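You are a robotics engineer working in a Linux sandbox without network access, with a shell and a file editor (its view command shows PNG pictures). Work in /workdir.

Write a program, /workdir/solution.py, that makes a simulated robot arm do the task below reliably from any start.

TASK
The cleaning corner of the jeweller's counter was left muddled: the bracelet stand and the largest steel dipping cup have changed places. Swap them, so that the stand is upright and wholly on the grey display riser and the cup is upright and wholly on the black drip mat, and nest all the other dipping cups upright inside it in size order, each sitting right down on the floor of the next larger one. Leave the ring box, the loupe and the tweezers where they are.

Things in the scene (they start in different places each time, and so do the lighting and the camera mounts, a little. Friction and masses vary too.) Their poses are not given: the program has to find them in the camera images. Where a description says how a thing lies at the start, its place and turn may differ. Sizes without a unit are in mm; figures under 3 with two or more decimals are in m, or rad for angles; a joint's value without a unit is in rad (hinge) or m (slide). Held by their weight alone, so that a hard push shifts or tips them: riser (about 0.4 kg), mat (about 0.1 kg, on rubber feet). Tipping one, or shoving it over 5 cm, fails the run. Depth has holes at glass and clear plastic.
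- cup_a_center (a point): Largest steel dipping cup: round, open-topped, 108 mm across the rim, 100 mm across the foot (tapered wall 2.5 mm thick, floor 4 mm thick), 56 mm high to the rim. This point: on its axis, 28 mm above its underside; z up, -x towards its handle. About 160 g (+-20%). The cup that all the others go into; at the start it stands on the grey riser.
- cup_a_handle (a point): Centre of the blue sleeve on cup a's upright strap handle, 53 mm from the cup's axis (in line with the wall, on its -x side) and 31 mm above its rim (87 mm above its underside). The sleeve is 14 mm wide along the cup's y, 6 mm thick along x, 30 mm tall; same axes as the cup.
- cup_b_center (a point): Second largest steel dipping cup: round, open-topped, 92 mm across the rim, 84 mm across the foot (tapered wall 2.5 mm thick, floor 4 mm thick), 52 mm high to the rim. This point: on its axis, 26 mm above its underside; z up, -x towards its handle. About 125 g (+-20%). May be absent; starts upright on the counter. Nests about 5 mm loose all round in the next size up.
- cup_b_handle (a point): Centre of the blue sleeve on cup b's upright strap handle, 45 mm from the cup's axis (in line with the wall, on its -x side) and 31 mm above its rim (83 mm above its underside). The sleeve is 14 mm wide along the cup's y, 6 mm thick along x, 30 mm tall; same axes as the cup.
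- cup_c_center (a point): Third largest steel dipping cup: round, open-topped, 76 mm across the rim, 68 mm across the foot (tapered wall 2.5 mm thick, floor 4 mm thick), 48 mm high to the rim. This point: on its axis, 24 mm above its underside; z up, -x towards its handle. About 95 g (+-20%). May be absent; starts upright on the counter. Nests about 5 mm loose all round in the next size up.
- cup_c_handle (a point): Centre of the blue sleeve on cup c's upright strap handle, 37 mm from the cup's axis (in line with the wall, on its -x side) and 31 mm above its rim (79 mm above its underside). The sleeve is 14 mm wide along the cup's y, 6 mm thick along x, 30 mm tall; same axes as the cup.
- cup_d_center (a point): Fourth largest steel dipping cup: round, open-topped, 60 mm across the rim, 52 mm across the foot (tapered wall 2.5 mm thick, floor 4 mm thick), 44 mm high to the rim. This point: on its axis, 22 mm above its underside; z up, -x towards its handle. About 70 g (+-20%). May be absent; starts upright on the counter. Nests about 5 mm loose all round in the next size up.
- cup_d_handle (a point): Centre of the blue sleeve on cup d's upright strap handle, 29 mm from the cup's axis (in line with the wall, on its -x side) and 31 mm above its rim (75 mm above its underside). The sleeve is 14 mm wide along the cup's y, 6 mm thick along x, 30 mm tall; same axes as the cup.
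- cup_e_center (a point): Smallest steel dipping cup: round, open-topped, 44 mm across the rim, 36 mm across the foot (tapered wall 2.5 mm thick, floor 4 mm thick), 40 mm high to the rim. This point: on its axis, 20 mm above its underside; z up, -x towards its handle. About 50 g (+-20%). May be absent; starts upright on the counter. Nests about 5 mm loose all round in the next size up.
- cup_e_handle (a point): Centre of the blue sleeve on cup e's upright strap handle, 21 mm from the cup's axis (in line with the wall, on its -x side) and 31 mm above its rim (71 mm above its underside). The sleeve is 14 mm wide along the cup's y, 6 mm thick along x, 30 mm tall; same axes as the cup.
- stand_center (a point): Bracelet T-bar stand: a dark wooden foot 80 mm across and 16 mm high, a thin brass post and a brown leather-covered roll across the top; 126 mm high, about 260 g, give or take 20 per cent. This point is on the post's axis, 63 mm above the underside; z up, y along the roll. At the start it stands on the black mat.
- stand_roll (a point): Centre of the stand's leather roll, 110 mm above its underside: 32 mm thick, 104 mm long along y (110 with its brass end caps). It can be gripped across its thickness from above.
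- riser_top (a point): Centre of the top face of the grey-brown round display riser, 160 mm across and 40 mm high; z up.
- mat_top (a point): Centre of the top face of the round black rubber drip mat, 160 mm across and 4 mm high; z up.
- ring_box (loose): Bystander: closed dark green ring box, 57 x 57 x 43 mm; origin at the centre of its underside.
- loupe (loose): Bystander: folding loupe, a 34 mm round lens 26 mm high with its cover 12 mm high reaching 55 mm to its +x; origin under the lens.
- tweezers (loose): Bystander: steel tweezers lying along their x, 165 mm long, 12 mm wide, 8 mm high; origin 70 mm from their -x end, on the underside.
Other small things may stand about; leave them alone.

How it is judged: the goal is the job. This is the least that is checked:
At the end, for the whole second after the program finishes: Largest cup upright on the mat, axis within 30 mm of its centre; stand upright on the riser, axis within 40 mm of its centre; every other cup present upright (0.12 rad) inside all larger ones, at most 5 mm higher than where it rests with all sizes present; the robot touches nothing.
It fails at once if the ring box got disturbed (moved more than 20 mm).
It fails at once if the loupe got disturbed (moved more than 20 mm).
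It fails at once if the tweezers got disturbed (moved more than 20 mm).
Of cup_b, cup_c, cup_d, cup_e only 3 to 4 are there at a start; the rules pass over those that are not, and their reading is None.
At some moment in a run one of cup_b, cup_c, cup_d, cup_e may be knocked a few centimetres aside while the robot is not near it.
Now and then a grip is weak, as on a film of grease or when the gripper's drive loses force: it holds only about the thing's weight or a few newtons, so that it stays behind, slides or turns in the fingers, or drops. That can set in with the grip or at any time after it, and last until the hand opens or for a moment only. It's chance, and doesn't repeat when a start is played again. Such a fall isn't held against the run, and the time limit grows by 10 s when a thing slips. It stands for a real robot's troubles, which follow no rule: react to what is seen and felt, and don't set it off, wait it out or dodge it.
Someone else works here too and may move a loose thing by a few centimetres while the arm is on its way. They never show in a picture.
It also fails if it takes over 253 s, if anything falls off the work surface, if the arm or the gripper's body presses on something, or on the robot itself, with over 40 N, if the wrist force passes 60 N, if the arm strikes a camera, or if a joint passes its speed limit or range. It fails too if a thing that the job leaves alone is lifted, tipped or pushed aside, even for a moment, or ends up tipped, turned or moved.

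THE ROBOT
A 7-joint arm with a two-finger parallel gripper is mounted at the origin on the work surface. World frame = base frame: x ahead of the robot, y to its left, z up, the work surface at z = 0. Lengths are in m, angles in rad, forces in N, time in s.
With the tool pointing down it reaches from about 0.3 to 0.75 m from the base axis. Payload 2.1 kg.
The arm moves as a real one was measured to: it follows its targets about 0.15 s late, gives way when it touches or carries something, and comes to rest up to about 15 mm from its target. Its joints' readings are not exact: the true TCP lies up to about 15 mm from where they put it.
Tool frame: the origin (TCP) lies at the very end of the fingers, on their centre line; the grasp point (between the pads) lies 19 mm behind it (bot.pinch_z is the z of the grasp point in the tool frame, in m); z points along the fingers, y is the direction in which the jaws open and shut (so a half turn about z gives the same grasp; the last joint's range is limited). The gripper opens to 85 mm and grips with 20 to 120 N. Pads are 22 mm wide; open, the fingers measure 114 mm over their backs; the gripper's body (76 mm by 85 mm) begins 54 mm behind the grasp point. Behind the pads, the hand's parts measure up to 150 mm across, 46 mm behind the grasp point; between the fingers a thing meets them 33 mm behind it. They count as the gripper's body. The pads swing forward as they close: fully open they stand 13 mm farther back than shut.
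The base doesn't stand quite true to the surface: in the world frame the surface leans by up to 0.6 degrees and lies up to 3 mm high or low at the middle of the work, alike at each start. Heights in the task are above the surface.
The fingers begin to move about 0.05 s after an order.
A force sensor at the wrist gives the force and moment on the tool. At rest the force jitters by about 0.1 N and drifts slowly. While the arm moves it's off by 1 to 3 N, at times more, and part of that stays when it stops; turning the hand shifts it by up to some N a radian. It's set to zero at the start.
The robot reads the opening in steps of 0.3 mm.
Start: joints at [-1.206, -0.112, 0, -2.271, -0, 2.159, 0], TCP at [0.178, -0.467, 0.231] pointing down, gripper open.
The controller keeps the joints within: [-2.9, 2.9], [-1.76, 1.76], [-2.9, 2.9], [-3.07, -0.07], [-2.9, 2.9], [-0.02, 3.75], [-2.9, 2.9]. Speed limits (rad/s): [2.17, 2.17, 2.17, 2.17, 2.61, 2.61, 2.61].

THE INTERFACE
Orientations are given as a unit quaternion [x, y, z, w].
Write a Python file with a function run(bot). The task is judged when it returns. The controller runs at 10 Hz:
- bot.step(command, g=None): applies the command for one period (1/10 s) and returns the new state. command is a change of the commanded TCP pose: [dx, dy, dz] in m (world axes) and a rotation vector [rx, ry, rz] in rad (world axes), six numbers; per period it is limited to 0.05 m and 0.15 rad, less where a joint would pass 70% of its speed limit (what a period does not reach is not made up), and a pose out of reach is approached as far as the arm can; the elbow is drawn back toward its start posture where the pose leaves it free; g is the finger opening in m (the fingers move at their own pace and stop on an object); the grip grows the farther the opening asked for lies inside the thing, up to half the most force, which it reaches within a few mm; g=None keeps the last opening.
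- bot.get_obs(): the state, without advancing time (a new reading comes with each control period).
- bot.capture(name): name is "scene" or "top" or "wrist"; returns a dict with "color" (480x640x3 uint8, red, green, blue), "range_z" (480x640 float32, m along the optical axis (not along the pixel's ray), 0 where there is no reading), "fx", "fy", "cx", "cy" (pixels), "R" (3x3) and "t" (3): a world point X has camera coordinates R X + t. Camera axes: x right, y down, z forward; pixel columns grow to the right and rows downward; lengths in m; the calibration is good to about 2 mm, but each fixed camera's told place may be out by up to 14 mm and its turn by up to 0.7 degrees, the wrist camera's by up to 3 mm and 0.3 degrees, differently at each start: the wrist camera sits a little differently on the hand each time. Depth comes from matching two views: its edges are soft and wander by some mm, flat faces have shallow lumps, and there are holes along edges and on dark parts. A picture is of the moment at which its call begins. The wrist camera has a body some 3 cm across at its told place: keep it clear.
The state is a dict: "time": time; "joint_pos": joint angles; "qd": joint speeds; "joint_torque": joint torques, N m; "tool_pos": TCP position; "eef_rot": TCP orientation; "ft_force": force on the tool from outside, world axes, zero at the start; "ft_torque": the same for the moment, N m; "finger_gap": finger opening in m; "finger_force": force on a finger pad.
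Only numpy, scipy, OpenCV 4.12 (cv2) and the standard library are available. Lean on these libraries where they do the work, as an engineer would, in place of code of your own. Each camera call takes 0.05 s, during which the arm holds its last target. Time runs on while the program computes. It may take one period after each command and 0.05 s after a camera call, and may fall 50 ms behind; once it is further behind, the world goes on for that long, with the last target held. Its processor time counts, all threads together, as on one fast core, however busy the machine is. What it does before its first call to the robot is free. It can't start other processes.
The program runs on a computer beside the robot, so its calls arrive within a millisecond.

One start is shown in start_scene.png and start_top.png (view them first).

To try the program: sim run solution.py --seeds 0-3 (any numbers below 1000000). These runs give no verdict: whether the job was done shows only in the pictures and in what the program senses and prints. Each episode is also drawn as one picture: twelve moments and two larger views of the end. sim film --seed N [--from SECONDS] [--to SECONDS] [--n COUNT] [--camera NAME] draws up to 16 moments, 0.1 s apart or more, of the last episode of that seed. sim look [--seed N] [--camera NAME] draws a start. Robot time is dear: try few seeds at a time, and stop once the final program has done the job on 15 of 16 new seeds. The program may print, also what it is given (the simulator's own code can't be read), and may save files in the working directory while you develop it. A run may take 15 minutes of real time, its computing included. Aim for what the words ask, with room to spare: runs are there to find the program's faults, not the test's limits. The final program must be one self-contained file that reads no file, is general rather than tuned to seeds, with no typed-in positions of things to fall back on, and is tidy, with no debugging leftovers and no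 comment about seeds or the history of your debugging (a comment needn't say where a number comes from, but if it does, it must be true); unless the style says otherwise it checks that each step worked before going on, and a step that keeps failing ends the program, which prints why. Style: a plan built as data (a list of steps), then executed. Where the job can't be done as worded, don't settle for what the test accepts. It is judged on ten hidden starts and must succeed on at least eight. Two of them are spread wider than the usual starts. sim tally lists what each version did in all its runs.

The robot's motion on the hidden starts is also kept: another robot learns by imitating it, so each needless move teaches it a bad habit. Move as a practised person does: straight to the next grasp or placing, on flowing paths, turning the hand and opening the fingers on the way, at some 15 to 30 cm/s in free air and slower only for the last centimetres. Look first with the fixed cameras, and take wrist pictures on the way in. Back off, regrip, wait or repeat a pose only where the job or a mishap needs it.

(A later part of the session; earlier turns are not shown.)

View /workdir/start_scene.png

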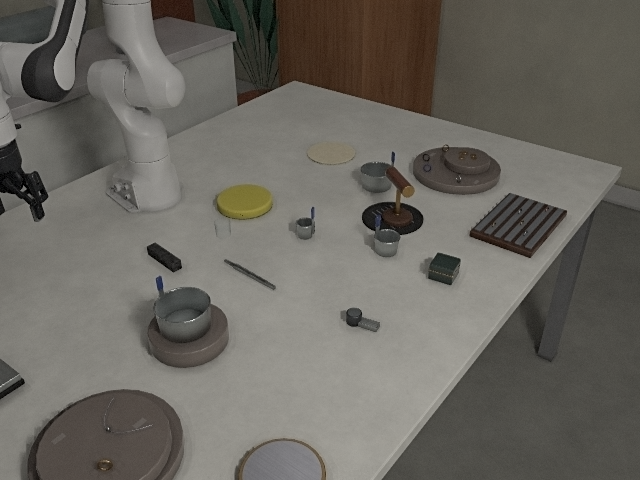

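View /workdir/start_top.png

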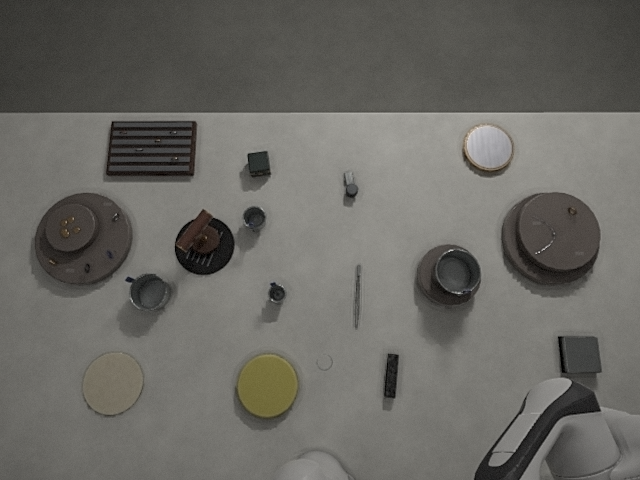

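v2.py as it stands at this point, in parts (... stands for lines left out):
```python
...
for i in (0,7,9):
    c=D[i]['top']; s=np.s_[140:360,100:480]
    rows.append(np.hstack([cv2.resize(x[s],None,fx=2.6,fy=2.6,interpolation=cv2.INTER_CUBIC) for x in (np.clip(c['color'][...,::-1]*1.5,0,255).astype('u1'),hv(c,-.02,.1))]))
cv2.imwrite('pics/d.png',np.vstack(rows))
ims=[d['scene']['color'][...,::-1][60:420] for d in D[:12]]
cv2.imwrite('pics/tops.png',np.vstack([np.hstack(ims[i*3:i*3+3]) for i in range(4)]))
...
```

```bash
cd /workdir; cat > solution.py <<'E'
"""Swap the bracelet stand and the largest dipping cup, then nest the other cups in it.

The overhead camera surveys the counter, a list of moves is planned from that survey, and each move is
flown under the wrist camera and checked before the next begins. All poses are in the counter's frame:
the robot's world frame, levelled so that the counter top is z = 0.
"""
from dataclasses import dataclass, field

import cv2
import numpy as np
from scipy import ndimage, optimize
from scipy.spatial.transform import Rotation

cv2.setNumThreads(1)

UP = np.array([0.0, 0.0, 1.0])
HAND_DOWN = Rotation.from_euler("x", np.pi)

# The things, in m.
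CUP_SIZES = {f"cup {n}": (0.054 - 0.008 * i, 0.056 - 0.004 * i) for i, n in enumerate("abcde")}
WALL, FLOOR, TAPER = 0.0025, 0.004, 0.004
SLEEVE_MID, SLEEVE_TOP, SLEEVE_THICK = 0.031, 0.046, 0.006
ROLL_MID, ROLL_RADIUS, ROLL_HALF, FOOT_RADIUS = 0.110, 0.016, 0.055, 0.040
DISC_RADIUS, RISER_HEIGHT, MAT_HEIGHT = 0.080, 0.040, 0.004

# The hand, in m and rad.
PINCH, PAD_HALF, PAD_SWING, FULL_OPEN = 0.0187, 0.011, 0.013, 0.085
WRIST_RANGE = 2.5

# Motion.
DT, LAG = 0.1, 0.13
SPEED, CLIMB, ACCEL = 0.28, 0.22, 0.7
TURN_LEVER = 0.22           # a radian of turn takes as long as this much travel
SIDE_ROOM, HEAD_ROOM, LOWEST_FLIGHT = 0.025, 0.012, 0.055
ATTEMPTS = 4

# Maps of the counter.
CELL = 0.002
MAP_CORNER, MAP_SHAPE = np.array([0.2, -0.6]), (330, 600)


class Mishap(Exception):
    """A step went wrong in a way that another attempt may mend."""


class GiveUp(Exception):
    """The job cannot be carried on."""


def heading(angle):
    return np.stack([np.cos(angle), np.sin(angle)], -1)


def bearing(v):
    return np.arctan2(v[..., 1], v[..., 0])


def span(v):
    """Horizontal length."""
    return np.hypot(v[..., 0], v[..., 1])


def wrap(angle, period=2 * np.pi):
    return (angle + period / 2) % period - period / 2


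def righting(axis):
    """The smallest rotation that points axis straight up."""
    return Rotation.align_vectors([UP], [axis])[0]


def segment_distance(points, a, b):
    along = np.clip((points - a) @ (b - a) / max((b - a) @ (b - a), 1e-12), 0, 1)
    return span(points - a - along[..., None] * (b - a))


# ---------------------------------------------------------------- things


@dataclass(eq=False)
class Place:
    """Something to put a thing on: the mat, the riser or a spot on the counter."""
    name: str
    pos: np.ndarray         # centre of its top face


@dataclass(eq=False)
class Cup:
    name: str
    pos: np.ndarray         # centre of the underside
    yaw: float = 0.0        # bearing of the handle from the axis
    grip_width, approach_gap, release_gap = SLEEVE_THICK, 0.036, 0.020

    def __post_init__(self):
        self.radius, self.height = CUP_SIZES[self.name]
        self.arm = self.radius - 0.001

    def grip_point(self):
        return self.pos + [*(self.arm * heading(self.yaw)), self.height + SLEEVE_MID]

    def grip_yaw(self):
        """Hand yaw, give or take a half turn, that shuts the jaws across the sleeve's thickness."""
        return self.yaw + np.pi / 2

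    def columns(self):
        """Upright cylinders (x, y, radius, top) that enclose it."""
        rim = self.pos[2] + self.height
        return [(*self.pos[:2], self.radius, rim), (*self.grip_point()[:2], 0.008, rim + SLEEVE_TOP)]

    def wall_error(self, points, eye):
        """Distance of points outward from that face of the wall which eye sees; all in the cup's frame."""
        rho, slope = span(points), TAPER / self.height
        sight = eye - points
        outer = (sight[:, :2] * points[:, :2]).sum(1) > slope * sight[:, 2] * rho
        return rho - (self.radius - TAPER + slope * points[:, 2] - WALL * ~outer)


@dataclass(eq=False)
class Stand:
    name: str
    pos: np.ndarray         # centre of the underside
    yaw: float = 0.0        # bearing of the roll
    radius = FOOT_RADIUS
    grip_width, approach_gap, release_gap = 2 * ROLL_RADIUS, 0.065, 0.055

    def grip_point(self):
        return self.pos + ROLL_MID * UP

    def grip_yaw(self):
        return self.yaw

    def columns(self):
        top = self.pos[2] + ROLL_MID + ROLL_RADIUS
        roll = [(*(self.pos[:2] + s * heading(self.yaw)), 0.02, top) for s in np.linspace(-0.04, 0.04, 5)]
        return roll + [(*self.pos[:2], FOOT_RADIUS, self.pos[2] + 0.016)]


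@dataclass
class Hold:
    """A thing in the fingers: its underside and its up direction in the tool frame."""
    thing: object
    pos: np.ndarray
    axis: np.ndarray
    twist: float            # the thing's yaw less the hand's


@dataclass
class Step:
    """Put thing on a Place, or into a Cup."""
    thing: object
    target: object

    def __str__(self):
        return f"{self.thing.name} to {self.target.name}"


# ---------------------------------------------------------------- seeing


class View:
    """A picture as points in the counter's frame, from a camera at eye turned by rot."""

    def __init__(self, shot, rot, eye, stride):
        self.shot, self.rot, self.eye = shot, rot, eye
        self.color = shot["color"][::stride, ::stride]
        self.depth = shot["range_z"][::stride, ::stride]
        self.valid = self.depth > 0
        self.hidden = np.zeros_like(self.valid)
        v, u = np.mgrid[:480:stride, :640:stride].astype(np.float32)
        self.rays = cv2.merge([(u - float(shot["cx"])) / float(shot["fx"]),
                               (v - float(shot["cy"])) / float(shot["fy"]), np.ones_like(u)])
        self.local = self.rays * self.depth[..., None]
        self.points = self.seen_from(rot, eye)

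    def seen_from(self, rot, eye):
        return cv2.transform(self.local, np.c_[rot.as_matrix(), eye])

    def level(self, pivot):
        """Turn the view about pivot and lower it until the counter is z = 0; returns turn and drop."""
        p = self.points[::4, ::4][self.valid[::4, ::4]].astype(float)
        p = p[(abs(p[:, 2]) < 0.045) & (span(p - self.eye) < 0.7)]
        design = np.c_[p[:, :2] - pivot[:2], np.ones(len(p))]
        plane = np.array([0, 0, np.median(p[:, 2]) if len(p) else 0])
        noise = 0.002 + 0.003 * self.eye[2] ** 2
        for gate in noise + np.array([0.016, 0.008, 0.003, 0.001, 0, 0]):
            flat = abs(p[:, 2] - design @ plane) < gate
            if flat.sum() < 300:
                return Rotation.identity(), 0.0
            plane = np.linalg.solve(design[flat].T @ design[flat], design[flat].T @ p[flat, 2])
        turn, drop = righting([-plane[0], -plane[1], 1]), plane[2]
        self.rot, self.eye = turn * self.rot, pivot + turn.apply(self.eye - pivot) - drop * UP
        self.points = self.seen_from(self.rot, self.eye)
        return turn, drop

    def hide(self, mask):
        """Leave out these pixels and the soft depth edge round them."""
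        self.hidden |= cv2.dilate(mask.astype(np.uint8), np.ones((5, 5), np.uint8)) > 0
        self.valid &= ~self.hidden

    def near(self, centre, radius, low, high):
        """The points in an upright cylinder."""
        z = self.points[..., 2]
        p = self.points[self.valid & (z > low) & (z < high)]
        return p[span(p - centre[:3]) < radius].astype(float)

    def pixels(self, points):
        """Column and row in the full picture."""
        p = (points - self.eye) @ self.rot.as_matrix()
        return (p[..., 0] / p[..., 2] * self.shot["fx"] + self.shot["cx"],
                p[..., 1] / p[..., 2] * self.shot["fy"] + self.shot["cy"])

    def sample(self, image, points, outside=0):
        """What an image of this view shows at a 2-D array of points."""
        scale = image.shape[1] / 640
        u, v = ((scale * c).astype(np.float32) for c in self.pixels(points))
        return cv2.remap(image.astype(np.float32), u, v, cv2.INTER_LINEAR, borderValue=outside)


def fixed_view(bot, name):
    shot = bot.capture(name)
    view = View(shot, Rotation.from_matrix(shot["R"].T), -shot["R"].T @ shot["t"], 1)
    view.level(view.eye)
    return view


class Grid:
    """A patch of the counter cut into cells."""

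    def __init__(self, corner, shape):
        self.corner, self.shape = corner, shape
        self.xy = corner + CELL * (np.moveaxis(np.indices(shape), 0, -1) + 0.5)

    @classmethod
    def around(cls, centre, half):
        n = int(half / CELL)
        return cls(centre[:2] - n * CELL, (2 * n, 2 * n))

    def at_height(self, z):
        return np.dstack([self.xy, np.full(self.shape, z)])

    def heights(self, view, low, high):
        """The highest point seen in each cell above low, cut off at high."""
        p = view.points[view.valid & (view.points[..., 2] > low)]
        cells = np.floor((p[:, :2] - self.corner) / CELL).astype(int)
        inside = ((cells >= 0) & (cells < self.shape)).all(1)
        top = np.zeros(self.shape, np.float32)
        np.maximum.at(top, tuple(cells[inside].T), np.minimum(p[inside, 2], high) - np.float32(low))
        return cv2.morphologyEx(top, cv2.MORPH_CLOSE, np.ones((3, 3), np.uint8))

    def best(self, score):
        cell = np.unravel_index(score.argmax(), self.shape)
        return self.xy[cell].copy(), score[cell]


def radii(half):
    n = int(half / CELL)
    return CELL * np.hypot(*np.mgrid[-n:n + 1, -n:n + 1])


def smear(image, kernel):
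    return cv2.filter2D(image, -1, kernel.astype(np.float32), borderType=cv2.BORDER_CONSTANT)


def rim_match(heights, cups):
    """Correlation of a height map with the rims of these cups set one inside another."""
    rho = radii(cups[0].radius + 0.014)
    window = rho < cups[0].radius + 0.014
    rims = np.max([np.exp(-0.5 * ((rho - c.radius + WALL) / 0.005) ** 2) for c in cups], 0)
    rims = (rims - rims[window].mean()) * window
    mean = window / window.sum()
    variance = np.maximum(smear(heights ** 2, mean) - smear(heights, mean) ** 2, 0.005 ** 2)
    return smear(heights, rims / np.linalg.norm(rims)) / np.sqrt(variance * window.sum())


def find_disc(view, place, centre, reach):
    """Centre of the riser's or the mat's top face within reach of centre, or None."""
    z = view.points[..., 2]
    if place.pos[2] > MAT_HEIGHT:
        face = view.valid & (abs(z - RISER_HEIGHT) < 0.008)
        beside = view.valid & (z < RISER_HEIGHT - 0.012)
    else:
        grey = view.color.mean(2)
        counter = np.median(grey[view.valid & (abs(z) < 0.003)])
        low = ~view.hidden & (~view.valid | (z < 0.012))
        face, beside = low & (grey < 0.45 * counter), low & (grey > 0.55 * counter)
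    grid = Grid.around(centre, reach + DISC_RADIUS + 0.02)
    votes = view.sample(face.astype(np.float32) - beside, grid.at_height(place.pos[2]))
    rho = radii(DISC_RADIUS + 0.015)
    edge = np.sign(DISC_RADIUS - rho) * (abs(rho - DISC_RADIUS) < 0.015)
    score = smear(votes, edge / abs(edge).sum())
    xy, match = grid.best(np.where(span(grid.xy - centre[:2]) < reach, score, -1))
    ring = heading(np.linspace(0, 2 * np.pi, 36, endpoint=False))
    inner, outer = (ndimage.map_coordinates(votes, ((xy + r * ring - grid.corner) / CELL - 0.5).T, order=1)
                    for r in (DISC_RADIUS - 0.006, DISC_RADIUS + 0.006))
    if match < 0.25 or np.mean((inner > 0.5) & (outer < -0.5)) < 0.35:
        return None
    return np.r_[xy, place.pos[2]]


def find_stand(view, centre, reach):
    """The upright stand within reach of centre, as (pos, yaw), or None."""
    grid = Grid.around(centre, reach + ROLL_HALF + 0.02)
    level = centre[2] + ROLL_MID
    heights = grid.heights(view, level - 0.01, level + 0.1)
    labels, count = ndimage.label((heights > 0.005) & (heights < 0.04))
    for blob in sorted(range(1, count + 1), key=lambda i: -np.count_nonzero(labels == i))[:3]:
        xy = grid.xy[labels == blob]
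        if len(xy) < 300:
            break
        mid = xy.mean(0)
        along = np.linalg.eigh(np.cov(xy.T))[1][:, 1]
        ends = np.percentile((xy - mid) @ along, [1, 99])
        length = ends[1] - ends[0]
        if 0.098 < length < 0.13 and 0.02 < len(xy) * CELL ** 2 / length < 0.045:
            return fit_roll(view, np.r_[mid + ends.mean() * along, centre[2]], bearing(along))
    return None


def fit_roll(view, pos, yaw):
    """Refine an upright stand's place and turn on the curved face of its roll."""
    p = view.near(pos, ROLL_HALF - 0.008, pos[2] + ROLL_MID + 0.003, pos[2] + ROLL_MID + 0.03) - pos

    def error(x):
        return np.hypot(p[:, :2] @ heading(x[0] + np.pi / 2) - x[1], p[:, 2] - x[2]) - ROLL_RADIUS

    yaw, aside, _ = optimize.least_squares(error, [yaw, 0, ROLL_MID], loss="cauchy", f_scale=0.002).x
    return pos + [*(aside * heading(yaw + np.pi / 2)), 0], yaw


def thinned(points, most=600):
    return points[::len(points) // most + 1]


def fit_cups(view, cups, shift):
    """Refine a common shift of these upright cups on their walls.

    Returns the shift and the share of the way round on which it agrees with the view.
    """
    outer = cups[0]
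    p = thinned(view.near(outer.pos + shift, outer.radius + 0.008, cups[-1].pos[2] + 0.012,
                          outer.pos[2] + outer.height - 0.003))
    if len(p) < 40:
        return shift, 0.0

    def error(xy):
        origins = [c.pos + [*xy, 0] for c in cups]
        errors = np.array([c.wall_error(p - o, view.eye - o) for c, o in zip(cups, origins)])
        return np.take_along_axis(errors, abs(errors).argmin(0)[None], 0)[0]

    fit = optimize.least_squares(error, shift[:2], loss="cauchy", f_scale=0.001, x_scale=0.001, max_nfev=12)
    shift, agree = np.r_[fit.x, 0], abs(fit.fun) < 0.002
    sectors = np.histogram(bearing(p[agree] - outer.pos - shift), 24, (-np.pi, np.pi))[0]
    return shift, np.mean(sectors > 1) if agree.mean() > 0.45 else 0.0


def find_cups(view, cups, reach, cover):
    """How far these upright cups, one inside another, are from where they are believed to be, or None."""
    outer = cups[0]
    grid = Grid.around(outer.pos, reach + outer.radius + 0.016)
    heights = grid.heights(view, outer.pos[2] + 0.006, outer.pos[2] + outer.height)
    score = rim_match(heights, cups) - 0.5 * span(grid.xy - outer.pos[:2])
    xy, _ = grid.best(np.where(span(grid.xy - outer.pos[:2]) < reach, score, -1))
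    shift, seen = fit_cups(view, cups, np.r_[xy - outer.pos[:2], 0])
    return shift if seen >= cover else None


def find_handle(view, cup, pos):
    """Bearing of the sleeve of a cup standing at pos, or None."""
    rim = pos[2] + cup.height
    p = view.near(pos, cup.arm + 0.007, rim + 0.02, rim + SLEEVE_TOP + 0.005) - pos
    p = p[span(p) > cup.arm - 0.005]
    if len(p) < 8:
        return None
    angles = bearing(p)
    close = abs(wrap(angles[:, None] - angles)) * cup.arm < 0.012
    densest = close.sum(1).argmax()
    low, high = np.percentile(wrap(angles[close[densest]] - angles[densest]), [4, 96])
    return angles[densest] + (low + high) / 2 if (high - low) * cup.arm > 0.007 else None


def fit_held_cup(points, eye, hold):
    """Underside and axis of the held cup from points in the tool frame, or None if it is not there."""
    cup, frame = hold.thing, righting(hold.axis)

    def moved(x, p):
        return (frame.apply(p - hold.pos) - x[:3]) @ Rotation.from_rotvec([x[3], x[4], 0]).as_matrix()

    def error(x, p):
        q = moved(x, np.vstack([p, eye]))
        wall, floor = cup.wall_error(q[:-1], q[-1]), q[:-1, 2] - FLOOR
        wall = np.copysign(np.hypot(wall, np.maximum(q[:-1, 2] - cup.height, 0)), wall)
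        return np.where(abs(floor) < abs(wall), floor, wall)

    x = np.zeros(5)
    q = moved(x, points)
    p = thinned(points[(span(q) < cup.radius + 0.008) & (q[:, 2] > -0.025) & (q[:, 2] < cup.height + 0.004)], 400)
    if len(p) < 80:
        return None
    for scale in (0.004, 0.001):
        fit = optimize.least_squares(error, x, args=(p,), loss="cauchy", f_scale=scale,
                                     x_scale=[0.001] * 3 + [0.02] * 2, max_nfev=7)
        x = fit.x
    if np.mean(abs(fit.fun) < 0.002) < 0.5:
        return None
    back = frame.inv()
    return hold.pos + back.apply(x[:3]), back.apply(Rotation.from_rotvec([x[3], x[4], 0]).apply(UP))


def floor_of(view, cup):
    """Height of the underside and the lean of a cup, from the floor seen inside it, or None."""
    p = view.near(cup.pos, cup.radius - 0.010, cup.pos[2] - 0.02, cup.pos[2] + cup.height)
    if len(p) < 20:
        return None
    p = thinned(p) - cup.pos
    design = np.c_[p[:, :2], np.ones(len(p))]
    plane = optimize.least_squares(lambda w: design @ w - p[:, 2], [0, 0, np.percentile(p[:, 2], 30)],
                                   loss="cauchy", f_scale=0.0007, x_scale=[0.02, 0.02, 0.001]).x
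    return cup.pos[2] + plane[2] - FLOOR, span(plane)


# ---------------------------------------------------------------- the survey


def survey_cup(view, heights, grid, name, base):
    """The named cup standing at height base in the overhead view, or None."""
    cup = Cup(name, np.zeros(3))
    rise = np.clip(heights - base, 0, 0.04)
    rho = radii(cup.radius)
    rim, middle = abs(rho - cup.radius + WALL) < 0.003, rho < max(cup.radius - 0.018, 0.005)
    hollow = smear(rise, rim / rim.sum() - middle / middle.sum()) > 0.003
    xy, match = grid.best(rim_match(rise, [cup]) * hollow)
    if match < 0.52:
        return None
    cup.pos = np.r_[xy, base]
    angles = np.linspace(-np.pi, np.pi, 72, endpoint=False)
    sleeve = np.array([[[*(xy + cup.arm * heading(a)), base + cup.height + z]
                        for z in np.linspace(0.02, SLEEVE_TOP, 6)] for a in angles])
    color = view.color.astype(np.float32)
    blue = view.sample((color[..., 2] - color[..., :2].mean(2)) / (color.mean(2) + 20), sleeve).mean(1)
    tall = view.sample(np.where(view.valid, view.points[..., 2], base + cup.height), sleeve).mean(1)
    cup.yaw = angles[ndimage.gaussian_filter1d(blue + 4 * tall, 0.003 / cup.arm * 72 / (2 * np.pi),
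                                               mode="wrap").argmax()]
    return cup


def occupied(view, grid, heights):
    """Cells with anything but bare counter in them: by height, by outline, by tint or by missing depth."""
    color = cv2.GaussianBlur(view.color.astype(np.float32), (0, 0), 1.0) + 5
    shade = np.log(color.mean(2))
    outline = np.hypot(cv2.Sobel(shade, -1, 1, 0), cv2.Sobel(shade, -1, 0, 1)) / 8 > 0.035
    tint = color / color.mean(2, keepdims=True)
    bare = view.valid & (abs(view.points[..., 2]) < 0.004)
    tinted = abs(tint - np.median(tint[bare], 0)).max(2) > 0.06
    holes, _ = ndimage.label(~view.valid, np.ones((3, 3)))
    clear = (holes > 0) & (np.bincount(holes.ravel())[holes] >= 8)
    off = view.valid & (view.points[..., 2] < -0.03)
    marks = view.sample(outline | tinted | clear | off, grid.at_height(0.0), outside=1) > 0.3
    return marks | (cv2.blur(heights, (5, 5)) > 0.010)


class Counter:
    """What stands where, from the overhead view and kept up to date from the wrist."""

    def __init__(self, view):
        self.grid = grid = Grid(MAP_CORNER, MAP_SHAPE)
        heights = grid.heights(view, 0.0, 0.3)
        found = [survey_cup(view, heights, grid, name, RISER_HEIGHT if name == "cup a" else 0.0)
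                 for name in CUP_SIZES]
        if found[0] is None:
            raise GiveUp("the largest cup is not to be seen on the riser")
        self.cups = [cup for cup in found if cup]
        if len(self.cups) < 4:
            raise GiveUp("fewer than three of the smaller cups are to be seen")
        stand = find_stand(view, np.r_[grid.xy.mean((0, 1)), MAT_HEIGHT], 0.5)
        if stand is None:
            raise GiveUp("the stand is not to be seen")
        self.stand = Stand("stand", *stand)
        self.riser = self._support(view, Place("riser", RISER_HEIGHT * UP), self.cups[0])
        self.mat = self._support(view, Place("mat", MAT_HEIGHT * UP), self.stand)
        self.nest = []
        self.taken = occupied(view, grid, heights)
        self.clutter = self._clutter(heights)

    @staticmethod
    def _support(view, place, thing):
        place.pos = find_disc(view, place, thing.pos, 0.06)
        if place.pos is None:
            raise GiveUp(f"the {place.name} is not to be seen under the {thing.name}")
        return place

    def _clutter(self, heights):
        """Columns over all else that stands high enough to matter in flight; the arm is left out."""
        rest = cv2.medianBlur(heights, 3)
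        rest[cv2.dilate((heights > 0.2).astype(np.uint8), np.ones((25, 25), np.uint8)) > 0] = 0
        for thing in self.things():
            rest[span(self.grid.xy - thing.pos[:2]) < thing.radius + 0.03] = 0
        tops, xy = ndimage.maximum_filter(rest, 10)[5::10, 5::10], self.grid.xy[5::10, 5::10]
        tall = tops > LOWEST_FLIGHT - HEAD_ROOM
        return np.c_[xy[tall], np.full(tall.sum(), 7 * CELL), tops[tall]]

    def things(self):
        return [self.stand, *self.cups]

    def columns(self, but=None):
        """Upright cylinders (x, y, radius, top) over everything that a path must clear."""
        rows = [c for thing in self.things() if thing is not but for c in thing.columns()]
        return np.vstack([rows, (*self.riser.pos[:2], DISC_RADIUS, RISER_HEIGHT), self.clutter])

    def parking_spot(self):
        """A bare spot for the stand: roomy, on its way to the riser, and clear of the large cup's way."""
        xy, mat, riser = self.grid.xy, self.mat.pos[:2], self.riser.pos[:2]
        room = CELL * ndimage.distance_transform_edt(np.pad(~self.taken, 1))[1:-1, 1:-1]
        cups = np.min([span(xy - cup.pos[:2]) - cup.radius for cup in self.cups], 0)
        cost = (span(xy - mat) + span(xy - riser) + 12 * np.maximum(0.085 - room, 0)
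                + 4 * np.maximum(0.11 - cups, 0) + 1.5 * np.maximum(0.11 - segment_distance(xy, mat, riser), 0))
        fits = (room > FOOT_RADIUS + 0.018) & (span(xy - mat) > 0.19) & (abs(span(xy) - 0.54) < 0.17)
        if not fits.any():
            raise GiveUp("there is no free spot to set the stand down on")
        return Place("a free spot", np.r_[self.grid.best(np.where(fits, -cost, -np.inf))[0], 0.0])


# ---------------------------------------------------------------- the arm


def attitude(pose):
    """Rotation of a pose (x, y, z, lean about x, lean about y, yaw); no lean is pointing down."""
    return Rotation.from_rotvec([pose[3], pose[4], 0]) * Rotation.from_rotvec(pose[5] * UP) * HAND_DOWN


def braking(distance, most):
    """Speed from which the hand comes smoothly to rest in distance."""
    knee = 0.11
    return min(most, np.sqrt(1.1 * max(distance, 0) + knee ** 2) - knee)


class Arm:
    """Leads the hand along a reference pose and corrects for its sag and stiction."""

    def __init__(self, bot):
        self.bot, self.obs = bot, bot.get_obs()
        self.tilt, self.drop, self.mount = Rotation.identity(), 0.0, np.zeros(3)
        self.ref = np.r_[self.pos(), 0, 0, bearing(self.rot().apply([1, 0, 0]))]
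        self.velocity, self.gap = np.zeros(6), FULL_OPEN
        self.trail = [(self.obs["time"], self.ref)]
        self.corrections = np.zeros((2, 6))

    def pos(self):
        return self.obs["tool_pos"] - self.drop * UP

    def rot(self):
        return self.tilt * Rotation.from_quat(self.obs["eef_rot"])

    def look(self):
        """A wrist view without the hand in it; each one also levels the arm's readings anew."""
        self.obs = self.bot.get_obs()
        shot = self.bot.capture("wrist")
        to_tool = Rotation.from_quat(self.obs["eef_rot"]).inv()
        rot = to_tool * Rotation.from_matrix(shot["R"].T)
        eye = to_tool.apply(-shot["R"].T @ shot["t"] - self.obs["tool_pos"]) + self.mount
        view = View(shot, self.rot() * rot, self.pos() + self.rot().apply(eye), 2)
        turn, drop = view.level(self.pos())
        self.tilt, self.drop = turn * self.tilt, self.drop + drop
        view.in_tool, view.eye_in_tool = view.seen_from(rot, eye), eye
        x, y, z = np.moveaxis(view.in_tool, -1, 0)
        fingers = (abs(x) < 0.018) & (abs(y) < self.obs["finger_gap"] / 2 + 0.025) & (z < 0.002)
        view.hand = view.valid & ((fingers & (abs(y) > self.obs["finger_gap"] / 2 - 0.003)) | (z < -0.037))
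        return view

    def calibrate(self):
        """Find where the wrist camera really sits from the pads of the open hand."""
        view = self.look()
        offsets = []
        for side in (1, -1):
            p = view.in_tool[view.valid] * [1, side, 1]
            p = p[(abs(p[:, 0]) < 0.018) & (abs(p[:, 1] - 0.046) < 0.01) & (abs(p[:, 2] + 0.04) < 0.018)]
            mid = p[abs(p[:, 2] + 0.035) < 0.01]
            face = np.median(mid[abs(mid[:, 0]) < 0.006, 1])
            front = np.median(mid[abs(mid[:, 1] - face - 0.004) < 0.002, 0])
            end = np.median(p[(abs(p[:, 1] - face - 0.004) < 0.002) & (p[:, 0] > front + 0.002)
                              & (p[:, 2] < -0.045), 2])
            offsets.append([-PAD_HALF - front, -side * face, -2 * PINCH - PAD_SWING - end])
        self.mount = np.clip(np.nan_to_num(np.mean(offsets, 0)), -0.004, 0.004)

    def error(self):
        """How far the hand is from where it should be by now."""
        times, poses = zip(*self.trail)
        due = np.array([np.interp(self.obs["time"] - LAG, times, c) for c in np.transpose(poses)])
        return np.r_[due[:3] - self.pos(), (attitude(due) * self.rot().inv()).as_rotvec()]

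    def move(self, velocity, gain=0.55):
        """One control period, with the reference's velocity eased toward the one given."""
        change = velocity - self.velocity
        for part, scale in (([0, 1, 3, 4, 5], [1, 1] + [TURN_LEVER] * 3), ([2], [1])):
            size = np.linalg.norm(change[part] * scale)
            slowing = np.linalg.norm(velocity[part] * scale) < np.linalg.norm(self.velocity[part] * scale)
            change[part] *= min(1, ACCEL * DT * (2 if slowing else 1) / max(size, 1e-9))
        self.velocity = self.velocity + change
        ref = self.ref + DT * self.velocity
        limit = np.array([0.004] * 3 + [0.02] * 3)
        pending = self.corrections[0] + (LAG / DT - 1) * self.corrections[1]
        correction = np.clip(gain * (self.error() - pending), -limit, limit)
        self.corrections = np.array([correction, self.corrections[0]])
        turn = (attitude(ref) * attitude(self.ref).inv()).as_rotvec()
        self.obs = self.bot.step(np.r_[ref[:3] - self.ref[:3], turn] + correction, self.gap)
        self.trail = self.trail[-6:] + [(self.obs["time"] - 0.999 * DT, self.ref), (self.obs["time"], ref)]
        self.ref = ref

    def rest(self):
        """One control period on the spot, without pushing against whatever the hand may touch."""
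        self.velocity = np.zeros(6)
        self.move(self.velocity, gain=0)

    def yield_height(self):
        """Take back the part of a descent that the hand has not made."""
        lift = max(self.pos()[2] - self.ref[2], 0)
        self.obs = self.bot.step(np.r_[lift * UP, 0, 0, 0], self.gap)
        self.ref = self.ref + lift * np.eye(6)[2]
        self.velocity, self.corrections = np.zeros(6), np.zeros((2, 6))
        self.trail = [(self.obs["time"], self.ref)]

    def set_fingers(self, gap):
        """Open or shut the hand and wait for the fingers to stop."""
        self.gap = gap
        self.rest()
        for _ in range(12):
            before = self.obs["finger_gap"]
            self.rest()
            if abs(self.obs["finger_gap"] - before) < 0.0007 or abs(self.obs["finger_gap"] - gap) < 0.002:
                break


# ---------------------------------------------------------------- choosing the hand's turn


def within_wrist(yaw, point):
    return abs(yaw - bearing(point)) < WRIST_RANGE


def grip_yaws(thing):
    """The hand yaws at which thing can be gripped."""
    yaws = wrap(thing.grip_yaw(), np.pi) + np.pi * np.arange(-1, 2)
    return yaws[within_wrist(yaws, thing.grip_point())]


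def handle_crowding(cup, bearings, other, other_bearing):
    """How far a nested cup's handle intrudes into the room that the fingers need on cup's handle."""
    p = other.arm * heading(other_bearing - bearings)
    radial, sideways = np.maximum(abs(p[..., 0] - cup.arm) - 0.026, 0), np.maximum(abs(p[..., 1]) - PAD_HALF, 0)
    return np.maximum(0.019 - np.hypot(radial, sideways), 0)


def cup_placing_yaw(hold, yaw, centre, nest, later):
    """Hand yaw for setting the held cup down.

    A beam search over this and the later cups keeps every handle clear of the fingers with the least turning.
    """
    yaws = bearing(centre) + np.arange(-2.3, 2.31, 0.1)
    beam = [(0.0, yaw, None, [(c, c.yaw) for c in nest])]
    for cup in [hold.thing, *later]:
        grown = []
        for cost, last, first, placed in beam:
            for grip in ([last] if first is None else grip_yaws(cup)):
                bearings = yaws + (hold.twist if first is None else cup.yaw - grip)
                costs = cost + abs(grip - last) + abs(yaws - grip) + 0.2 * (yaws - grip) ** 2
                for other in placed:
                    costs = costs + 400 * handle_crowding(cup, bearings, *other)
                grown += [(costs[i], yaws[i], yaws[i] if first is None else first, placed + [(cup, bearings[i])])
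                          for i in np.argsort(costs)[:16:2]]
        beam = sorted(grown, key=lambda entry: entry[0])[:16]
    return beam[0][2]


def stand_placing_yaw(hold, yaw, centre, later):
    """Hand yaw for setting the stand down with its roll clear of the hand's place at the later cups."""
    yaws = np.r_[yaw, bearing(centre) + np.arange(-2.3, 2.31, 0.1)]
    costs = abs(yaws - yaw) + 10 * ~within_wrist(yaws, centre)
    for cup in later:
        hand = cup.grip_point()[:2] + np.linspace(-0.035, 0.035, 3)[:, None] * heading(cup.yaw)
        for i, end in enumerate(ROLL_HALF * heading(yaws + hold.twist)):
            room = segment_distance(hand, centre[:2] - end, centre[:2] + end).min() - ROLL_RADIUS - 0.04
            costs[i] += 60 * max(0.045 - room, 0)
    return yaws[costs.argmin()]


# ---------------------------------------------------------------- the work


class Worker:
    """Carries out steps: pick, place, check."""

    def __init__(self, bot, counter):
        self.arm, self.counter, self.hold = Arm(bot), counter, None
        self.arm.calibrate()

    def look(self):
        """A wrist view of the counter alone; on the way it notes how the held thing sits."""
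        view = self.arm.look()
        view.hide(view.hand)
        if self.hold:
            self.watch_hold(view)
        return view

    def watch_hold(self, view):
        hold, thing = self.hold, self.hold.thing
        if isinstance(thing, Cup):
            fit = fit_held_cup(view.in_tool[view.valid & (view.in_tool[..., 2] < 0.12)].astype(float),
                               view.eye_in_tool, hold)
            if fit:
                hold.pos, hold.axis = fit
        frame = righting(hold.axis).as_matrix()
        q = cv2.transform(view.in_tool, np.c_[frame, -frame @ hold.pos])
        if isinstance(thing, Cup):
            view.hide(view.valid & (span(q) < thing.radius + 0.005) & (q[..., 2] > -0.002))
        else:
            view.hide(view.valid & (span(q) < np.where(q[..., 2] > 0.06, 0.065, 0.046)) & (q[..., 2] > 0.002))

    def check_hold(self):
        if self.hold and self.arm.obs["finger_gap"] < 0.6 * self.hold.thing.grip_width:
            thing = self.let_go()
            raise Mishap(f"the {thing.name} slipped out of the fingers")

    def let_go(self):
        """Note where the held thing is and count it as no longer held."""
        hold, self.hold = self.hold, None
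        hold.thing.pos = self.arm.pos() + self.arm.rot().apply(hold.pos)
        hold.thing.yaw = bearing(self.arm.rot().apply([1, 0, 0])) + hold.twist
        return hold.thing

    def flight_floor(self, poses):
        """The least height of the TCP at each pose that clears what stands below."""
        half = self.arm.gap / 2
        parts = [(0, s * (half + 0.005), 0.015, 0.0) for s in (1, -1)]
        parts += [(0, s * 0.035, 0.04, -0.045) for s in (1, -1)] + [(-0.07, -0.018, 0.025, -0.12)]
        if self.hold:
            thing = self.hold.thing
            parts.append((*self.hold.pos[:2], thing.radius, self.hold.pos[2] + thing.radius * span(self.hold.axis)))
        parts = np.array(parts)
        columns = self.counter.columns(but=self.hold and self.hold.thing)
        ahead, side = heading(poses[:, 5])[:, None], heading(poses[:, 5] - np.pi / 2)[:, None]
        centres = poses[:, None, :2] + parts[:, :1] * ahead + parts[:, 1:2] * side
        over = span(centres[:, :, None] - columns[:, :2]) < parts[:, 2:3] + columns[:, 2] + SIDE_ROOM
        tops = np.where(over, columns[:, 3] + HEAD_ROOM, LOWEST_FLIGHT).max(2)
        return (np.maximum(tops, LOWEST_FLIGHT) + parts[:, 3]).max(1)

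    def steer(self, goal, sighted, descent):
        """Velocity along an arch that clears everything and comes down on goal from straight above."""
        ref = self.arm.ref
        way = (goal - ref) * [1, 1, 0, 1, 1, 1]
        length = max(span(way), TURN_LEVER * np.linalg.norm(way[3:]), 1e-9)
        shares = np.linspace(0, 1, int(length / 0.01) + 2)
        floor = self.flight_floor(ref + shares[:, None] * way)
        blocked = floor > ref[2]
        free = length if length < 0.012 or not blocked.any() else shares[max(blocked.argmax() - 1, 0)] * length
        velocity = way / length * braking(free, SPEED)
        lookout = goal[2] + (min(0.11, 0.04 + length) if sighted else 0.11)
        cruise = max(floor.max() + min(0.025, 0.5 * length), lookout)
        off_line = np.clip((max(length, span(self.arm.error())) - 0.003) / 0.006, 0, 1) if sighted else 1
        target = goal[2] + (cruise - goal[2]) * off_line
        if length < 0.012 and ref[2] < floor[0]:
            target = min(target, max(ref[2], goal[2])) if sighted else target
        rise = target - ref[2]
        velocity[2] = braking(rise, CLIMB) if rise > 0 else -braking(-rise, descent)
        return velocity, length

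    def fly(self, what, goal, sight, descent, arrived):
        """Fly to goal(), which sight(view) keeps true on the way in, until arrived(goal pose)."""
        arm, since_look, misses, sighted = self.arm, 0, 0, False
        for _ in range(200):
            self.check_hold()
            pose = goal()
            if sighted and arrived(pose):
                return
            velocity, length = self.steer(pose, sighted, descent(arm.ref[2] - pose[2]))
            arm.move(velocity)
            since_look += 1
            close = span(pose - arm.ref) < 0.16 and arm.ref[2] - pose[2] > 0.03
            if since_look >= (3 if close else 8) and arm.ref[2] - pose[2] > 0.02:
                since_look = 0
                view = self.look()
                if close and sight(view):
                    sighted, misses = True, 0
                elif length < 0.01 and not sighted:
                    misses += 1
                    if misses > 2:
                        raise Mishap(f"the {what} is not where it was")
        raise Mishap(f"the hand did not get to the {what}")

    def sight(self, view, thing, reach=0.08):
        """Bring an upright thing's pose up to date; False if the view does not show it well."""
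        if isinstance(thing, Stand):
            found = find_stand(view, thing.pos, reach)
            if found:
                thing.pos, thing.yaw = found
            return found is not None
        shift = find_cups(view, [thing], reach, cover=0.5)
        yaw = None if shift is None else find_handle(view, thing, thing.pos + shift)
        if yaw is not None:
            thing.pos, thing.yaw = thing.pos + shift, yaw
        return yaw is not None

    def pick(self, thing):
        arm = self.arm
        yaw = min(grip_yaws(thing), key=lambda y: abs(y - arm.ref[5]))

        def goal():
            nonlocal yaw
            yaw += wrap(thing.grip_yaw() - yaw, np.pi)
            if abs(yaw - bearing(thing.pos)) > WRIST_RANGE + 0.2:
                yaw = min(grip_yaws(thing), key=lambda y: abs(y - yaw))
            if arm.ref[2] > self.flight_floor(arm.ref[None])[0]:
                arm.gap = thing.approach_gap
            return np.r_[thing.grip_point() - PINCH * UP, 0, 0, yaw]

        def arrived(pose):
            miss = pose[:3] - arm.pos()
            return span(miss) < 0.0025 and abs(miss[2]) < 0.003

        self.fly(thing.name, goal, lambda view: self.sight(view, thing), lambda above: CLIMB, arrived)
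        arm.set_fingers(0.0)
        if abs(arm.obs["finger_gap"] - thing.grip_width) > 0.004:
            raise Mishap(f"the fingers shut to {1000 * arm.obs['finger_gap']:.0f} mm on the {thing.name}")
        to_tool = arm.rot().inv()
        self.hold = Hold(thing, to_tool.apply(thing.pos - arm.pos()), to_tool.apply(UP),
                         wrap(thing.yaw - yaw))

    def sight_target(self, view, target):
        """Bring the place of a step's target up to date; False if the view does not show it well."""
        if isinstance(target, Cup):
            shift = find_cups(view, self.counter.nest, 0.06, cover=0.3)
            if shift is not None:
                for cup in self.counter.nest:
                    cup.pos = cup.pos + shift
            return shift is not None
        if target in (self.counter.mat, self.counter.riser):
            pos = find_disc(view, target, target.pos, 0.07)
            if pos is not None:
                target.pos = pos
            return pos is not None
        return True

    def place(self, target, later):
        arm, hold, counter = self.arm, self.hold, self.counter
        thing = hold.thing
        if isinstance(thing, Cup):
            yaw = cup_placing_yaw(hold, arm.ref[5], target.pos, counter.nest, later)
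        else:
            yaw = stand_placing_yaw(hold, arm.ref[5], target.pos, later if target is counter.riser else [])
        forces = []

        def goal():
            lean = righting(attitude([0, 0, 0, 0, 0, yaw]).apply(hold.axis)).as_rotvec()
            pose = np.r_[0, 0, 0, lean[:2], yaw]
            pose[:3] = seat_of(target) - attitude(pose).apply(hold.pos) - 0.008 * UP
            return pose

        def touched(pose):
            above = arm.pos()[2] - pose[2] - 0.008
            if span(pose - arm.ref) > 0.012 or above > 0.11:
                forces.clear()
            forces.append(arm.obs["ft_force"][2])
            push = forces[-1] - np.median(forces[-12:])
            if above > 0.008 and push > 7:
                arm.yield_height()
                raise Mishap(f"the {thing.name} caught on something {1000 * above:.0f} mm above its seat")
            return above < 0.008 and (push > 2.5 or arm.ref[2] < pose[2] + 0.002)

        self.fly(target.name, goal, lambda view: self.sight_target(view, target),
                 lambda above: np.interp(above, [0.012, 0.04, 0.09], [0.025, 0.09, 0.16]), touched)
        arm.yield_height()
        self.let_go().pos[2] = seat_of(target)[2]
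        arm.set_fingers(thing.release_gap)

    def rise(self, height):
        """Start straight up; the hand is still moving when this returns."""
        goal = self.arm.ref[2] + height
        while self.arm.ref[2] < goal:
            self.arm.move(np.eye(6)[2] * braking(goal + 0.03 - self.arm.ref[2], CLIMB))

    def check(self, step):
        """Look at what has just been set down."""
        thing, target = step.thing, step.target
        self.rise(0.04)
        view = self.look()
        if isinstance(thing, Stand):
            pos, _ = fit_roll(view, thing.pos, thing.yaw)
            print("stand", pos - thing.pos)
            return
        nest = self.counter.nest + [thing]
        shift, seen = fit_cups(view, [thing], np.zeros(3))
        thing.pos = thing.pos + shift
        floor = floor_of(view, thing)
        print(thing.name, shift * 1000, seen, floor, (thing.pos - seat_of(target)) * 1000)
        self.counter.nest = nest

    def carry_out(self, step, later):
        for _ in range(ATTEMPTS):
            try:
                if not self.hold:
                    self.pick(step.thing)
                self.place(step.target, later)
                self.check(step)
                return
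            except Mishap as mishap:
                print(f"{self.arm.obs['time']:.1f} s, {step}: {mishap}")
                raise GiveUp(str(mishap))
        raise GiveUp(f"{step} failed {ATTEMPTS} times")


def seat_of(target):
    """Where the underside of a thing put on or in target comes to rest."""
    return target.pos + FLOOR * UP if isinstance(target, Cup) else target.pos


def make_plan(counter):
    """The stand steps aside, the large cup takes the mat, the stand takes the riser, the cups are nested."""
    cups = counter.cups
    swap = [Step(counter.stand, counter.parking_spot()), Step(cups[0], counter.mat),
            Step(counter.stand, counter.riser)]
    return swap + [Step(inner, outer) for outer, inner in zip(cups, cups[1:])]


def run(bot):
    try:
        counter = Counter(fixed_view(bot, "top"))
        plan = make_plan(counter)
        print("plan:", "; ".join(map(str, plan)))
        worker = Worker(bot, counter)
        for i, step in enumerate(plan):
            worker.carry_out(step, [s.thing for s in plan[i + 1:] if isinstance(s.thing, Cup)])
            print(f"{worker.arm.obs['time']:.1f} s, {step}: done")
        for _ in range(5):
            worker.arm.move(np.zeros(6))
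    except GiveUp as reason:
        print("stopped:", reason)
E
cat > t_survey.py <<'E'
from v import *
import solution as S, time, sys
class B:
    def __init__(s,d): s.d=d
    def capture(s,n): return s.d[n]
    def get_obs(s): return s.d['obs']
ims=[];M=[]
for d in D:
    t=time.process_time(); v=S.fixed_view(B(d),'top'); C=S.Counter(v); p=C.parking_spot(); t=time.process_time()-t
    a=S.Arm(B(d)); a.calibrate(); M.append(a.mount)
    print([c.name[-1] for c in C.cups],'%.2f'%t,len(C.clutter),np.round(a.mount*1000,1),np.round(p.pos,3))
    im=cv2.resize(np.clip(v.color[...,::-1]*1.4,0,255).astype('u1'),None,fx=2,fy=2,interpolation=cv2.INTER_CUBIC)
    def px(P): u,w=v.pixels(np.array(P)); return np.round(np.stack([u,w],-1)*2+.5).astype(np.int32)
    def circ(c,r,col): cv2.polylines(im,[px([c+[*(r*S.heading(a)),0] for a in np.linspace(0,6.28,40)])],1,col)
    q=px(C.grid.at_height(0)[::2,::2][C.taken[::2,::2]]); q=q[(q>=0).all(1)&(q[:,0]<1280)&(q[:,1]<960)]; im[q[:,1],q[:,0]]=(0,0,255)
    for c in C.cups: circ(c.pos+c.height*S.UP,c.radius,(0,255,0)); cv2.circle(im,px(c.grip_point()).tolist(),10,(0,255,255))
    circ(C.mat.pos,.08,(255,255,0));circ(C.riser.pos,.08,(255,255,0));circ(p.pos,.04,(255,0,255))
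    g=C.stand.grip_point();e=np.r_[.055*S.heading(C.stand.yaw),0];cv2.polylines(im,[px([g-e,g+e])],0,(0,255,0))
    ims.append(im[240:800,200:1040])
print(np.mean(M,0))
cv2.imwrite('pics/d.png',np.vstack([np.hstack(ims[i*3:i*3+3]) for i in range(4)]))
E
python3 t_survey.py
```

View /workdir/pics/d.png

```text
['a', 'b', 'c', 'd'] 0.37 52 [-0.4  1.7  2.9] [ 0.405 -0.193  0.   ]
['a', 'b', 'c', 'd', 'e'] 0.33 50 [ 0.1 -1.3  0. ] [0.403 0.097 0.   ]
['a', 'c', 'd', 'e'] 0.33 51 [ 1.7  0.7 -0.9] [0.645 0.063 0.   ]
['a', 'b', 'c', 'd', 'e'] 0.33 50 [ 3.2  1.4 -0. ] [0.493 0.015 0.   ]
['a', 'b', 'c', 'd', 'e'] 0.34 54 [1.5 0.9 3.2] [0.465 0.035 0.   ]
['a', 'b', 'd', 'e'] 0.32 52 [-1.3  1.   0.8] [0.709 0.027 0.   ]
['a', 'b', 'c', 'e'] 0.31 55 [ 1.  -0.1  0. ] [0.513 0.113 0.   ]
['a', 'b', 'c', 'd', 'e'] 0.33 54 [1.  1.6 3.9] [0.709 0.019 0.   ]
['a', 'c', 'd', 'e'] 0.33 55 [0.9 1.8 2.4] [0.441 0.051 0.   ]
['a', 'b', 'c', 'd'] 0.32 55 [ 0.6 -0.3  0. ] [0.393 0.037 0.   ]
['a', 'b', 'c', 'd', 'e'] 0.35 53 [-0.8  1.4  1. ] [0.379 0.083 0.   ]
['a', 'b', 'd', 'e'] 0.32 53 [-0.4 -1.   0. ] [ 0.589 -0.093  0.   ]
['a', 'b', 'c', 'd', 'e'] 0.33 55 [2.2 0.5 3.9] [ 0.637 -0.029  0.   ]
['a', 'b', 'c', 'd', 'e'] 0.34 59 [0.7 2.1 2.7] [0.431 0.025 0.   ]
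[0.00071125 0.00075972 0.00142445]
numpy/_core/fromnumeric.py:3860: RuntimeWarning: Mean of empty slice.
  return _methods._mean(a, axis=axis, dtype=dtype,
numpy/_core/_methods.py:144: RuntimeWarning: invalid value encountered in scalar divide
  ret = ret.dtype.type(ret / rcount)
```

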